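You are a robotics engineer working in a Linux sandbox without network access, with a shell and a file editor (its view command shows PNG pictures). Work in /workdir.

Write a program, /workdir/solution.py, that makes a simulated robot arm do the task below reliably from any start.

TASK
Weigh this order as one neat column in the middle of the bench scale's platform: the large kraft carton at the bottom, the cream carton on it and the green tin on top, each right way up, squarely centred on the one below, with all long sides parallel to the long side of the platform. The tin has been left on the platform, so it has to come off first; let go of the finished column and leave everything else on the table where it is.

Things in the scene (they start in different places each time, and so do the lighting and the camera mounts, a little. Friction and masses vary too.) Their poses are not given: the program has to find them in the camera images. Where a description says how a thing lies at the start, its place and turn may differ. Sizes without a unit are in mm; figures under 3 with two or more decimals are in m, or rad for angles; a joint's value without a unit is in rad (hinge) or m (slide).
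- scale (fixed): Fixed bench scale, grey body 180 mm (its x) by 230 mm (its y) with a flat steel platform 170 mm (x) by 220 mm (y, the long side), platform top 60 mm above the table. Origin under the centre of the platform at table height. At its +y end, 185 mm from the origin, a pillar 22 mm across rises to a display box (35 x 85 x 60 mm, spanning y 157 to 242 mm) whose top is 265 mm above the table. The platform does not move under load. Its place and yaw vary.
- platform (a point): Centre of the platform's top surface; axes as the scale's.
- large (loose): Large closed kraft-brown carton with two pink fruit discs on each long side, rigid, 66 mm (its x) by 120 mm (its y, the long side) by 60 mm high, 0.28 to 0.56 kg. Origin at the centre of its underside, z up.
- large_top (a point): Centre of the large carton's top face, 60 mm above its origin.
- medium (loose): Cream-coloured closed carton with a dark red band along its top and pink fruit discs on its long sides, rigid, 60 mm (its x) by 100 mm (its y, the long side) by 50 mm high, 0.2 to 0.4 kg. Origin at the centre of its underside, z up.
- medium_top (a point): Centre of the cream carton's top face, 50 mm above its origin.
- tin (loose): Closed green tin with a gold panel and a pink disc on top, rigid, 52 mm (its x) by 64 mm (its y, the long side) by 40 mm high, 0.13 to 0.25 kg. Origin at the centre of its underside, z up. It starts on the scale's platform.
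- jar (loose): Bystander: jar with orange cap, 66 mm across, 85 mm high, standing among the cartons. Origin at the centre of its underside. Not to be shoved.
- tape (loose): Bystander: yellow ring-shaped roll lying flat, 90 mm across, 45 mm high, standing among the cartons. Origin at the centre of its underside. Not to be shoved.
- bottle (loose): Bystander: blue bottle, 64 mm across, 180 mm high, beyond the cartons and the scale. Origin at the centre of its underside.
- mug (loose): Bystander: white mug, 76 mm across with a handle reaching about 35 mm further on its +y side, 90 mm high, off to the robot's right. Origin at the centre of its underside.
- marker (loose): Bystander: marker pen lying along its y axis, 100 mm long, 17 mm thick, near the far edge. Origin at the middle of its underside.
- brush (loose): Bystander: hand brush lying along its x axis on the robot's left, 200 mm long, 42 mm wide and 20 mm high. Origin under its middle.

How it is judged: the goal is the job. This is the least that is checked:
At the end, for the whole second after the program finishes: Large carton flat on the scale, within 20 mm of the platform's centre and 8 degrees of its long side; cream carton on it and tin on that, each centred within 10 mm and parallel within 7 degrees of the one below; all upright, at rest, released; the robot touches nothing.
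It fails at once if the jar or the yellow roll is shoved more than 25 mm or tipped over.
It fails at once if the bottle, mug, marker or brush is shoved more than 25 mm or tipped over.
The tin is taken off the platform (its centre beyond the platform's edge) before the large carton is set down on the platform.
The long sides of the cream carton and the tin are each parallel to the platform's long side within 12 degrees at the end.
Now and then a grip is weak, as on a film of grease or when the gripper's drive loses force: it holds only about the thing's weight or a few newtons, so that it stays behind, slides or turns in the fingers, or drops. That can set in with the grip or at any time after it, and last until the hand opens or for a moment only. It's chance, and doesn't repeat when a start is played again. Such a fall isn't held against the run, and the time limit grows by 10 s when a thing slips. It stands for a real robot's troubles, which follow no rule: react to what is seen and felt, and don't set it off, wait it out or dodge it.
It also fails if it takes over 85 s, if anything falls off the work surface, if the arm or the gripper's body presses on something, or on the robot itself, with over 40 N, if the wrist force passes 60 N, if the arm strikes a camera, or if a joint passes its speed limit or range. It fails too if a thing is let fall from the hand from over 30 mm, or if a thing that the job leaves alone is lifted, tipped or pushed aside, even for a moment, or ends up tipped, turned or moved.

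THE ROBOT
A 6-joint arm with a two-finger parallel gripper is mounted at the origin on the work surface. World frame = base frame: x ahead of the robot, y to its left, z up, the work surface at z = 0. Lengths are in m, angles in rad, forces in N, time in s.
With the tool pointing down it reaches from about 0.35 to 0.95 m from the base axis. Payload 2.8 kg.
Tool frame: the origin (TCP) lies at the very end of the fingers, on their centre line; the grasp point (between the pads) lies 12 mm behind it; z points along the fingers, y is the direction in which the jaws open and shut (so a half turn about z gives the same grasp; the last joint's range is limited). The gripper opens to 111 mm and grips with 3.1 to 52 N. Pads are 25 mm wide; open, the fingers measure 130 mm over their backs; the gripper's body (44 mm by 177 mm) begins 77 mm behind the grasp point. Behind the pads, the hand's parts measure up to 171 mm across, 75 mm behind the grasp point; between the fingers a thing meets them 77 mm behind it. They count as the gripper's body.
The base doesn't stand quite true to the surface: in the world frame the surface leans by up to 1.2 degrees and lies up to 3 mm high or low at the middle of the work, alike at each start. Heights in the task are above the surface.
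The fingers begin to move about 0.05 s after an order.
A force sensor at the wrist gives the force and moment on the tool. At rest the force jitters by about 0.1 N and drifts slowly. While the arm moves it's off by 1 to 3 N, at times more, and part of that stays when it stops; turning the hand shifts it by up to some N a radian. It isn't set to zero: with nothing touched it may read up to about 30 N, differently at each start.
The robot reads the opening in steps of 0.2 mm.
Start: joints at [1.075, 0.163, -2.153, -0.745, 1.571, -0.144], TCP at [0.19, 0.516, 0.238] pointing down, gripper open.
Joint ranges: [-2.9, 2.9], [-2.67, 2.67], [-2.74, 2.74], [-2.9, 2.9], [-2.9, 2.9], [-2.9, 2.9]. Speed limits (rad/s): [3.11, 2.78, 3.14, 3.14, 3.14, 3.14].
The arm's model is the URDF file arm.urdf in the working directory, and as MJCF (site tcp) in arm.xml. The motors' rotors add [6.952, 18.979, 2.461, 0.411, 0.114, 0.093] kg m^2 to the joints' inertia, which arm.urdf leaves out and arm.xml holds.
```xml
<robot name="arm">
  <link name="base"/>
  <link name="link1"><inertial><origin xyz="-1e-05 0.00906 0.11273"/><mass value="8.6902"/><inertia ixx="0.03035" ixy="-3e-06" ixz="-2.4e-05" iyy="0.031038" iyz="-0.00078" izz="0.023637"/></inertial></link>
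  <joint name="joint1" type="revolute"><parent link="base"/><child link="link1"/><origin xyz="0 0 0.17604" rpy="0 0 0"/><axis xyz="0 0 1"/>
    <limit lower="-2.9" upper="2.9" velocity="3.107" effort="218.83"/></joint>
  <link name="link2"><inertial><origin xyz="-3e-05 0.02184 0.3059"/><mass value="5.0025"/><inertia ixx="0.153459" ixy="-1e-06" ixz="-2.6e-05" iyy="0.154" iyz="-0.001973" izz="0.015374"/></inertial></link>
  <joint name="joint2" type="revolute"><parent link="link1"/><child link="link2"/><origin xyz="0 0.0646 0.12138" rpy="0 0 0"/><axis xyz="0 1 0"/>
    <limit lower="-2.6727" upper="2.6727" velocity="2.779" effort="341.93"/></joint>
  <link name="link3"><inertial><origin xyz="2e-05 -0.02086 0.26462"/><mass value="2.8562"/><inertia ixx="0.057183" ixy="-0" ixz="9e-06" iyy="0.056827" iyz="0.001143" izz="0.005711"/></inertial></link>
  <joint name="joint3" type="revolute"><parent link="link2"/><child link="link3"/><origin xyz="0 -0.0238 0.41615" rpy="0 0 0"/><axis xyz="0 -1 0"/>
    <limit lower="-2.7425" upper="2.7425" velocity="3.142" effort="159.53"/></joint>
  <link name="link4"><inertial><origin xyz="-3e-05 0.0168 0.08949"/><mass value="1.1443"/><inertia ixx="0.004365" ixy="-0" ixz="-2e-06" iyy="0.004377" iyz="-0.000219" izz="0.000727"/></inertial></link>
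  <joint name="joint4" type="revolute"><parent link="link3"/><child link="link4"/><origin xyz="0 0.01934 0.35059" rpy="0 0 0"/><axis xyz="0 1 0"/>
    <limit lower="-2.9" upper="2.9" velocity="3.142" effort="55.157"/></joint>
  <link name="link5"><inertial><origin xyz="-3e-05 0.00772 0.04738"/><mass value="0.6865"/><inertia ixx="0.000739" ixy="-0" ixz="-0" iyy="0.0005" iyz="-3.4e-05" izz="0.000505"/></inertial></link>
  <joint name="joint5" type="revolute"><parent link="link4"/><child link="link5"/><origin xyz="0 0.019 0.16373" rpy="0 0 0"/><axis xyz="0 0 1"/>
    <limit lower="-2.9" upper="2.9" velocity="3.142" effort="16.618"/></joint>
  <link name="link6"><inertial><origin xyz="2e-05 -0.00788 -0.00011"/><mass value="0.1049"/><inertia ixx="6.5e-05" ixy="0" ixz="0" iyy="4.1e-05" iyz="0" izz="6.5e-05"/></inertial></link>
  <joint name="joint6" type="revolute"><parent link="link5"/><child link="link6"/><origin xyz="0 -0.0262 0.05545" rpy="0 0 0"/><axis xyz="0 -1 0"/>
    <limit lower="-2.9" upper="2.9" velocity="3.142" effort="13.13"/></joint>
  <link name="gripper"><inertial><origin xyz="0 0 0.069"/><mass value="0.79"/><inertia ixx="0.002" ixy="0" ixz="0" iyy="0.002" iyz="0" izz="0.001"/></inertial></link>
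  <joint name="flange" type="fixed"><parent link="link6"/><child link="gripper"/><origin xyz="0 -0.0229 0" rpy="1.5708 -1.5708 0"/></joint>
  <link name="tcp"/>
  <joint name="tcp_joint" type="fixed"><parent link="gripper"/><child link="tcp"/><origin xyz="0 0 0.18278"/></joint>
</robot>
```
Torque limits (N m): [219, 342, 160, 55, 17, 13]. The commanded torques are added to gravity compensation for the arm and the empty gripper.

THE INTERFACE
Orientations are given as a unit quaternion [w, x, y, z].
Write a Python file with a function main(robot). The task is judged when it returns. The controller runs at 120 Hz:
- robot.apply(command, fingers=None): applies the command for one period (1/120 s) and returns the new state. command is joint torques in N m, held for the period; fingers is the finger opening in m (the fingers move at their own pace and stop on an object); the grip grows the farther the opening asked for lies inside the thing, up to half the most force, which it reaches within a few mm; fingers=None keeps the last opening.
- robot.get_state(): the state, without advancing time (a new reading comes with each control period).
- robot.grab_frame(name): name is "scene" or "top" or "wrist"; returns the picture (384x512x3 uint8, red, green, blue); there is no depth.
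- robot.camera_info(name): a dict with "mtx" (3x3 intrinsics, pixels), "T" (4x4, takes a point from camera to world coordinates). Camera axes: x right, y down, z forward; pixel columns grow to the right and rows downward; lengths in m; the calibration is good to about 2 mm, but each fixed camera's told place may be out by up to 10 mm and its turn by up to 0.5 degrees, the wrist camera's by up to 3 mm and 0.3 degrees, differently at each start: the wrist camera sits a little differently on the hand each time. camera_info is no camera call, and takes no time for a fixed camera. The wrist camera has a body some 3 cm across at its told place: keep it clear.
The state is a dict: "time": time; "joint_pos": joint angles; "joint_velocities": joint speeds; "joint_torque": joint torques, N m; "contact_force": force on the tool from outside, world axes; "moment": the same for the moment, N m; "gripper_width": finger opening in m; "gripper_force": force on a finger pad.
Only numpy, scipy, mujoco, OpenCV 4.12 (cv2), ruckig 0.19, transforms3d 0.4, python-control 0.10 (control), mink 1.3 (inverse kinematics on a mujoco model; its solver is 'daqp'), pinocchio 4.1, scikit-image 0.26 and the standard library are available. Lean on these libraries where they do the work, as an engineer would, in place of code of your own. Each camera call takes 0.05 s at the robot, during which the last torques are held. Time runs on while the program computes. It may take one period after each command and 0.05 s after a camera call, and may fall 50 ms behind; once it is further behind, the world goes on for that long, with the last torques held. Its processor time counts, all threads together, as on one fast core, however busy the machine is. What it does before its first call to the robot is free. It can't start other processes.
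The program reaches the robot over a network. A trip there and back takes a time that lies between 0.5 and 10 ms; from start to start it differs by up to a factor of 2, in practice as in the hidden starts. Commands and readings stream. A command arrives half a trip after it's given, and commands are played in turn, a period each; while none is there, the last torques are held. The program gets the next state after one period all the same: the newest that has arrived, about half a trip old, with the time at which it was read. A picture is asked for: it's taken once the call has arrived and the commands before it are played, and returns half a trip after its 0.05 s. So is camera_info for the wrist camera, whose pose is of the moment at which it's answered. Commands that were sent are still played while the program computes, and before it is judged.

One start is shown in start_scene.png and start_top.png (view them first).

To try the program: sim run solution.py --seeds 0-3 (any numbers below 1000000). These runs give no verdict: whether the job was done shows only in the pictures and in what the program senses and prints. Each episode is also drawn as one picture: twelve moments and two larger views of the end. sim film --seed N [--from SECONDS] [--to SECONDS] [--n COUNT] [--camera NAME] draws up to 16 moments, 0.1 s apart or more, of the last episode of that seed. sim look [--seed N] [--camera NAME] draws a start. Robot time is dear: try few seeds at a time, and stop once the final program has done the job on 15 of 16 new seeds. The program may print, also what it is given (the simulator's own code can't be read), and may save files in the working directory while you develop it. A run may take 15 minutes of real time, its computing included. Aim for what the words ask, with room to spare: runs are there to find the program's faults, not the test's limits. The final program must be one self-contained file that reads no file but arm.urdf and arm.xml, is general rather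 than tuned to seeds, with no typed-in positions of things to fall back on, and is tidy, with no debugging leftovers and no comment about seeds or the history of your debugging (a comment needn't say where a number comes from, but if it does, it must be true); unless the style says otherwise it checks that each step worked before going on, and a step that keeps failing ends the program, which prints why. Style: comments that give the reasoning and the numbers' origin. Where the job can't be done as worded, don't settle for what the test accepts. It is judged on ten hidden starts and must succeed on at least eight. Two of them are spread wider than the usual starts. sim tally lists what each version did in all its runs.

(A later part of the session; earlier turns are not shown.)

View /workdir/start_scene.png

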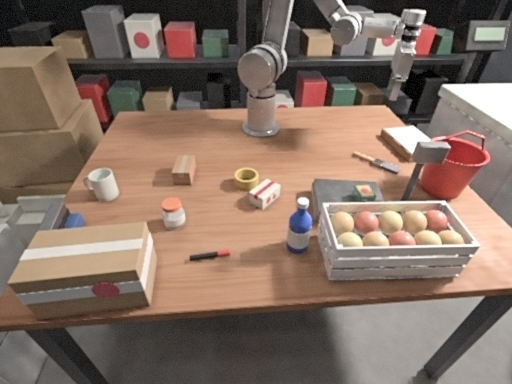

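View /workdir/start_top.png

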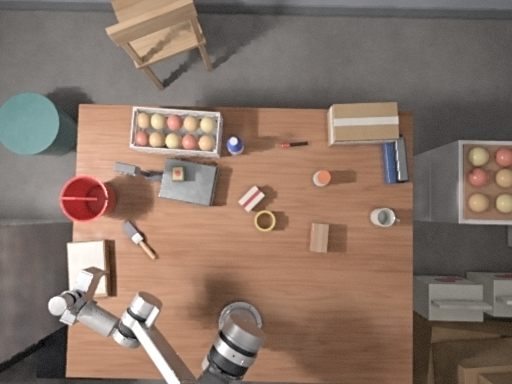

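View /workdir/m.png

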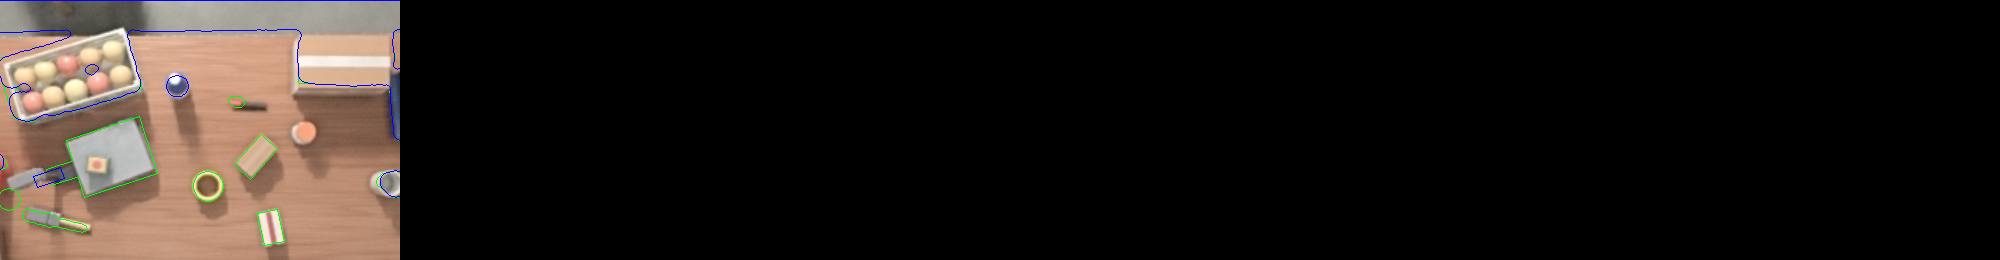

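```bash
cd /workdir; cat > dev/cols.py <<'E'
import sys,pickle,cv2,numpy as np
sys.path.insert(0,'.'); import solution as S
np.set_printoptions(linewidth=200)
sh,L=pickle.load(open('data/p1_0_780.pkl','rb')); K,T=sh[0]['K'],sh[0]['T']
pts={13:dict(tin=(1106,451),cream=(1233,513),jar=(1291,441),bot=(1164,391),large=(1184,460)),25:dict(tin=(1124,1362),cream=(1299,1388),jar=(1302,1331),bot=(1174,1296),large=(1231,1361)),11:dict(tin=(173,473),cream=(355,509),jar=(257,498))}
for s,p in pts.items():
    im=cv2.imread(f'looks/top_{s}.png')[...,::-1].copy(); g=S.white_balance(im); v=S.View(im,K,T,g); print(s,g)
    for n,(x,y) in p.items():
        u,w=round(x%480/1.5+90),round(y%300/1.5+90)
        print(n); print('  h',v.hue[w,u-12:u+13].round().astype(int)); print('  s',(v.saturation[w,u-12:u+13]*100).astype(int))
E
python3 dev/cols.py
```

```text
13 [1.044324  1.        0.9555984]
tin
  h [41 41 42 43 42 39 36 32 27 21 16 13 12 14 18 24 29 35 40 46 52 55 51 47 44]
  s [ 8  9 10 12 16 22 26 30 34 37 40 42 42 42 40 37 33 30 27 23 19 14 11  9  9]
cream
  h [23 23 24 25 26 27 28 27 23 18 13  9  7  7  9 13 18 24 28 29 28 27 25 24 24]
  s [40 40 38 35 29 22 19 18 19 22 27 35 41 41 34 26 21 18 17 17 21 29 38 41 41]
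jar
  h [22 22 22 22 22 21 21 20 20 20 20 20 20 20 20 20 20 20 21 21 21 21 22 22 22]
  s [42 39 34 28 26 29 35 42 47 50 52 53 54 53 53 53 52 50 48 47 51 51 48 46 44]
bot
  h [ 21  19  14  -5 -58 257 243 238 240 251 271 298 -56 283 262 252 250 255 271 -39   0  14  19  21  22]
  s [36 33 27 17 11 17 19 19 13  8  5  4  4  6 12 20 24 24 19 14 16 25 33 38 39]
large
  h [22 22 23 24 25 25 26 26 26 26 26 26 26 26 26 26 26 25 25 24 23 21 21 21 21]
  s [42 42 42 40 37 36 36 35 34 33 32 31 32 33 34 35 35 35 35 37 42 46 46 44 43]
25 [1.0484308  1.         0.95259166]
tin
  h [13 17 23 29 34 35 34 31 26 21 15 11 10 11 15 21 26 31 35 38 41 39 33 24 17]
  s [ 9 10 11 14 18 23 27 31 35 38 42 45 45 45 44 40 36 32 29 25 22 18 14 11 10]
cream
  h [23 23 23 23 25 26 27 25 22 17 12  9  7  7  9 14 19 23 27 27 26 24 23 23 23]
  s [41 40 37 32 25 20 18 18 19 22 27 34 40 40 33 26 21 19 18 19 24 32 39 41 42]
jar
  h [22 22 22 22 22 21 19 18 18 17 17 17 17 17 17 17 17 17 18 18 19 19 20 21 22]
  s [41 40 38 32 27 27 30 37 43 48 51 52 53 53 53 53 53 52 50 48 48 50 48 45 42]
bot
  h [ 20  16   4 -27 278 253 245 245 253 274 -55 -49 297 280 274 277 292 -35  -5  12  18  21  23  23  23]
  s [35 30 21 15 14 18 19 16 10  6  4  6  7 13 17 17 15 16 18 25 31 35 37 38 38]
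large
  h [22 22 22 23 24 24 25 25 25 25 25 25 25 25 25 25 25 25 25 25 24 23 22 22 22]
  s [44 44 44 43 40 38 37 37 36 35 33 33 32 33 34 36 36 36 35 37 44 48 46 44 44]
11 [1.0181304 1.        1.0102041]
tin
  h [ 0  9 23 33 36 35 31 26 20 15 11  8  8 11 16 22 28 35 42 49 55 50 34 17  9]
  s [ 2  2  4  6 11 18 24 28 32 36 41 42 42 41 37 32 27 24 21 16 10  6  4  3  4]
cream
  h [23 22 22 22 22 21 18 14  9  6  4  3  3  3  4  7 11 15 20 24 25 25 25 25 25]
  s [35 29 23 17 14 13 13 15 18 23 31 37 39 35 28 22 17 14 12 12 13 18 27 37 42]
jar
  h [24 23 23 22 21 19 18 17 17 17 17 17 17 17 17 17 17 17 17 18 19 21 22 23 23]
  s [39 38 38 38 35 34 38 43 47 49 51 51 51 51 51 50 47 44 40 39 41 45 47 45 45]
```

```bash
cd /workdir; python3 - <<'E'
import re
s=open('solution.py').read()
def rep(a,b):
    global s
    assert s.count(a)==1,a
    s=s.replace(a,b)
rep('''    stencil: list        # (colour, region of the top face's plane, weight); a perfect match is 1
''','''    stencil: list        # (colour, region in the top face's plane, weight); see View.match
''')
rep('''    [("red", rectangle(0.100, 0.017), 0.5),
     ("pale", between(rectangle(0.100, 0.060), rectangle(0.100, 0.022)), 0.5),
     ("red", between(rectangle(0.124, 0.060), rectangle(0.104, 0.022)), -0.5)],''','''    [("red", rectangle(0.100, 0.017), 0.5),
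     ("pale", between(rectangle(0.100, 0.060), rectangle(1, 0.024)), 0.5),
     ("red", between(rectangle(0.130, 0.060), rectangle(0.106, 0.030)), -0.5)],''')
rep('''    [("red", disc(0.023), 0.4),
     ("gold", between(rectangle(0.054, 0.042), disc(0.027)), 0.6),
     ("gold", between(rectangle(0.070, 0.058), rectangle(0.056, 0.044)), -0.6)],''','''    [("red", disc(0.022), 0.4),
     ("gold", between(rectangle(0.054, 0.042), disc(0.030)), 0.6),
     ("gold", between(rectangle(0.080, 0.068), rectangle(0.058, 0.046)), -0.3)],''')
rep('''[("orange", disc(0.052), 1.0), ("orange", between(disc(0.090), disc(0.068)), -1.0)])''',
'''[("orange", disc(0.052), 1.0), ("orange", between(disc(0.090), disc(0.068)), -1.0),
             ("red", disc(0.120), -1.0)])''')
rep('''[("blue", between(disc(0.060), disc(0.030)), 1.0),
                ("blue", between(disc(0.130), disc(0.090)), -2.0)])''','''[("blue", disc(0.064), 1.0), ("blue", between(disc(0.130), disc(0.085)), -2.0)])''')
rep('''(WOOD_HUE + 2.2, WOOD_HUE + 11, 2.0, 0.12, 0.55)''','''(WOOD_HUE + 1.7, WOOD_HUE + 12, 4.0, 0.20, 0.50)''')
rep('''(-25, 9, 6.0, 0.25, 2.0)''','''(-25, 15, 5.0, 0.26, 2.0)''')
rep('''(31, 52, 5.0, 0.22, 2.0)''','''(28, 55, 6.0, 0.17, 2.0)''')
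rep('''(40, 65, 6.0, 0.25, 2.0)''','''(35, 65, 6.0, 0.25, 2.0)''')
rep('''(12, WOOD_HUE - 1, 2.0, 0.44, 2.0)''','''(12, WOOD_HUE - 1, 2.0, 0.45, 2.0)''')
rep('''(200, 250, 10.0, 0.25, 2.0)''','''(200, 285, 20.0, 0.12, 2.0)''')
rep('''-1.0, 0.20),''','''-1.0, 0.24),''')
rep('''        hue, self.saturation, _ = cv2.split(cv2.cvtColor(rgb''','''        hue, self.saturation, self.value = cv2.split(cv2.cvtColor(rgb''')
a=s.index('            kernels = {name'); b=s.index('            _, score, _, (column')
s=s[:a]+'''            wanted, unwanted = 1.0, 0.0
            for name, region, weight in thing.stencil:
                inside = region(along, across).astype(np.float32)
                share = cv2.matchTemplate(maps[name], inside / inside.sum(), cv2.TM_CCORR)
                if weight > 0:
                    wanted = wanted * np.maximum(share, 0) ** weight
                else:
                    unwanted = unwanted - weight * share
            scores = wanted - unwanted
'''+s[b:]
rep('''        """The best level pose of a thing's stencil within `reach` of `centre`, and its score."""
''','''        """The best level pose of a thing's stencil within `reach` of `centre`, and its score.

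        The shares of the wanted colours are multiplied, so that none may be missing, and those of
        the unwanted ones are taken off. A perfect match scores 1.
        """
''')
rep('''        other = view.rectify(view.colour("wood"), MAP_CORNER, MAP_SHAPE, CELL, 0.0) < 0.5
''','''        bare = view.colour("wood") * (view.value > 0.55 * cv2.medianBlur(view.value.clip(0, 255).astype(np.uint8), 21))
        other = view.rectify(bare, MAP_CORNER, MAP_SHAPE, CELL, 0.0) < 0.5
''')
rep('''        return np.maximum(other * FLAT_HEIGHT, large * CLUTTER_HEIGHT).astype(np.float32)
''','''        # A tall thing's top is seen further from the camera than it stands: draw it back.
        nadir = (view.centre[:2] - MAP_CORNER)[::-1] / CELL
        shrink = cv2.getRotationMatrix2D(tuple(nadir), 0, 1 - CLUTTER_HEIGHT / 2 / view.centre[2])
        large |= cv2.warpAffine(large, shrink, MAP_SHAPE[::-1])
        return np.maximum(other * FLAT_HEIGHT, large * CLUTTER_HEIGHT).astype(np.float32)
''')
rep("score > 0.3 else","score > 0.2 else")
open('solution.py','w').write(s)
t=open('dev/test_top.py').read()
t=t.replace("r=om(self,*a); sc.append(r[1]); return r","""r=om(self,*a); o=self.open.copy(); cv2.circle(self.open,tuple(int(k) for k in self.project(r[0][:3,3])),int(a[0].size[0]*140),0,-1)
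    sc.append('%.2f/%.2f'%(r[1],om(self,*a)[1])); self.open=o; return r""").replace("np.round(sc,2)","*sc")
open('dev/test_top.py','w').write(t)
E
python3 dev/test_top.py
```

View /workdir/m.png

```text
pics/look_1.png 0.86/0.27 0.83/0.65 0.89/0.34 0.67/0.00 0.66/0.46 0.94/0.34 0.53/0.00 0.29
pics/look_2.png 0.86/0.32 0.70/0.75 0.90/0.46 0.69/0.00 0.72/0.38 0.45/0.17 0.62/0.00 0.3
pics/look_3.png 0.85/0.27 0.61/0.50 0.89/0.31 0.58/0.00 0.84/0.35 0.22/0.19 0.44/0.00 0.29
pics/look_4.png 0.83/0.31 0.67/0.66 0.88/0.39 0.65/0.05 0.86/0.43 0.37/0.27 0.55/0.00 0.28
pics/look_5.png 0.82/0.28 0.60/0.59 0.94/0.45 0.64/0.02 0.82/0.37 0.37/0.21 0.59/0.02 0.29
pics/look_6.png 0.83/0.29 0.70/0.70 0.86/0.46 0.61/0.01 0.70/0.41 0.32/0.11 0.49/0.00 0.28
looks/top_7.png 0.83/0.27 0.57/0.51 0.90/0.38 0.59/0.00 0.86/0.41 0.83/0.26 0.59/0.00 0.28
looks/top_8.png 0.84/0.23 0.57/0.67 0.89/0.34 0.64/0.00 0.79/0.41 0.86/0.30 0.47/0.00 0.28
looks/top_9.png 0.85/0.25 0.60/0.69 0.91/0.42 0.65/0.00 0.79/0.33 0.23/0.21 0.51/0.00 0.29
looks/top_10.png 0.84/0.29 0.66/0.65 0.84/0.39 0.62/0.00 0.69/0.37 0.94/0.26 0.48/0.00 0.28
looks/top_11.png 0.87/0.30 0.62/0.56 0.90/0.45 0.70/0.00 0.54/0.32 0.81/0.22 0.68/0.02 0.29
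looks/top_12.png 0.88/0.30 0.69/0.58 0.92/0.49 0.74/0.00 0.65/0.27 0.92/0.32 0.56/0.00 0.3
looks/top_13.png 0.86/0.28 0.66/0.68 0.87/0.39 0.62/0.00 0.80/0.39 0.54/0.22 0.47/0.00 0.29
looks/top_14.png 0.83/0.27 0.67/0.70 0.92/0.45 0.63/0.00 0.62/0.48 0.58/0.19 0.61/0.01 0.29
looks/top_15.png 0.83/0.31 0.70/0.70 0.89/0.36 0.61/0.00 0.61/0.30 0.84/0.25 0.52/0.00 0.29
looks/top_16.png 0.86/0.31 0.72/0.65 0.86/0.48 0.74/0.06 0.59/0.36 0.90/0.25 0.53/0.01 0.28
looks/top_17.png 0.81/0.30 0.52/0.46 0.83/0.30 0.50/0.00 0.83/0.43 0.27/0.24 0.38/0.00 0.28
looks/top_18.png 0.81/0.30 0.56/0.56 0.89/0.44 0.67/0.00 0.71/0.30 0.71/0.22 0.68/0.02 0.29
looks/top_19.png 0.85/0.38 0.63/0.75 0.90/0.41 0.61/0.06 0.73/0.36 0.20/0.18 0.47/0.00 0.28
looks/top_20.png 0.88/0.34 0.81/0.57 0.89/0.37 0.65/0.30 0.56/0.45 0.66/0.34 0.50/0.00 0.28
looks/top_21.png 0.86/0.26 0.69/0.71 0.90/0.33 0.59/0.00 0.80/0.38 0.23/0.21 0.33/0.00 0.29
looks/top_22.png 0.84/0.28 0.75/0.51 0.90/0.35 0.63/0.00 0.42/0.30 0.41/0.38 0.64/0.00 0.29
looks/top_23.png 0.85/0.39 0.56/0.51 0.89/0.38 0.59/0.00 0.77/0.38 0.46/0.20 0.53/0.00 0.29
looks/top_24.png 0.88/0.33 0.54/0.48 0.89/0.46 0.65/0.00 0.77/0.45 0.58/0.18 0.57/0.00 0.28
looks/top_25.png 0.82/0.30 0.53/0.53 0.88/0.33 0.61/0.00 0.84/0.38 0.26/0.22 0.28/0.00 0.28
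looks/top_26.png 0.84/0.37 0.59/0.54 0.92/0.42 0.64/0.00 0.72/0.41 0.85/0.19 0.43/0.00 0.29
looks/top_27.png 0.84/0.25 0.71/0.61 0.91/0.44 0.68/0.05 0.84/0.41 0.89/0.30 0.58/0.00 0.29
looks/top_28.png 0.88/0.33 0.67/0.67 0.87/0.45 0.66/0.00 0.71/0.54 0.19/0.19 0.53/0.00 0.29
looks/top_29.png 0.87/0.32 0.71/0.73 0.94/0.43 0.64/0.00 0.80/0.52 0.74/0.17 0.63/0.02 0.29
looks/top_30.png 0.86/0.29 0.76/0.60 0.93/0.47 0.70/0.00 0.66/0.25 0.93/0.25 0.54/0.00 0.29
```

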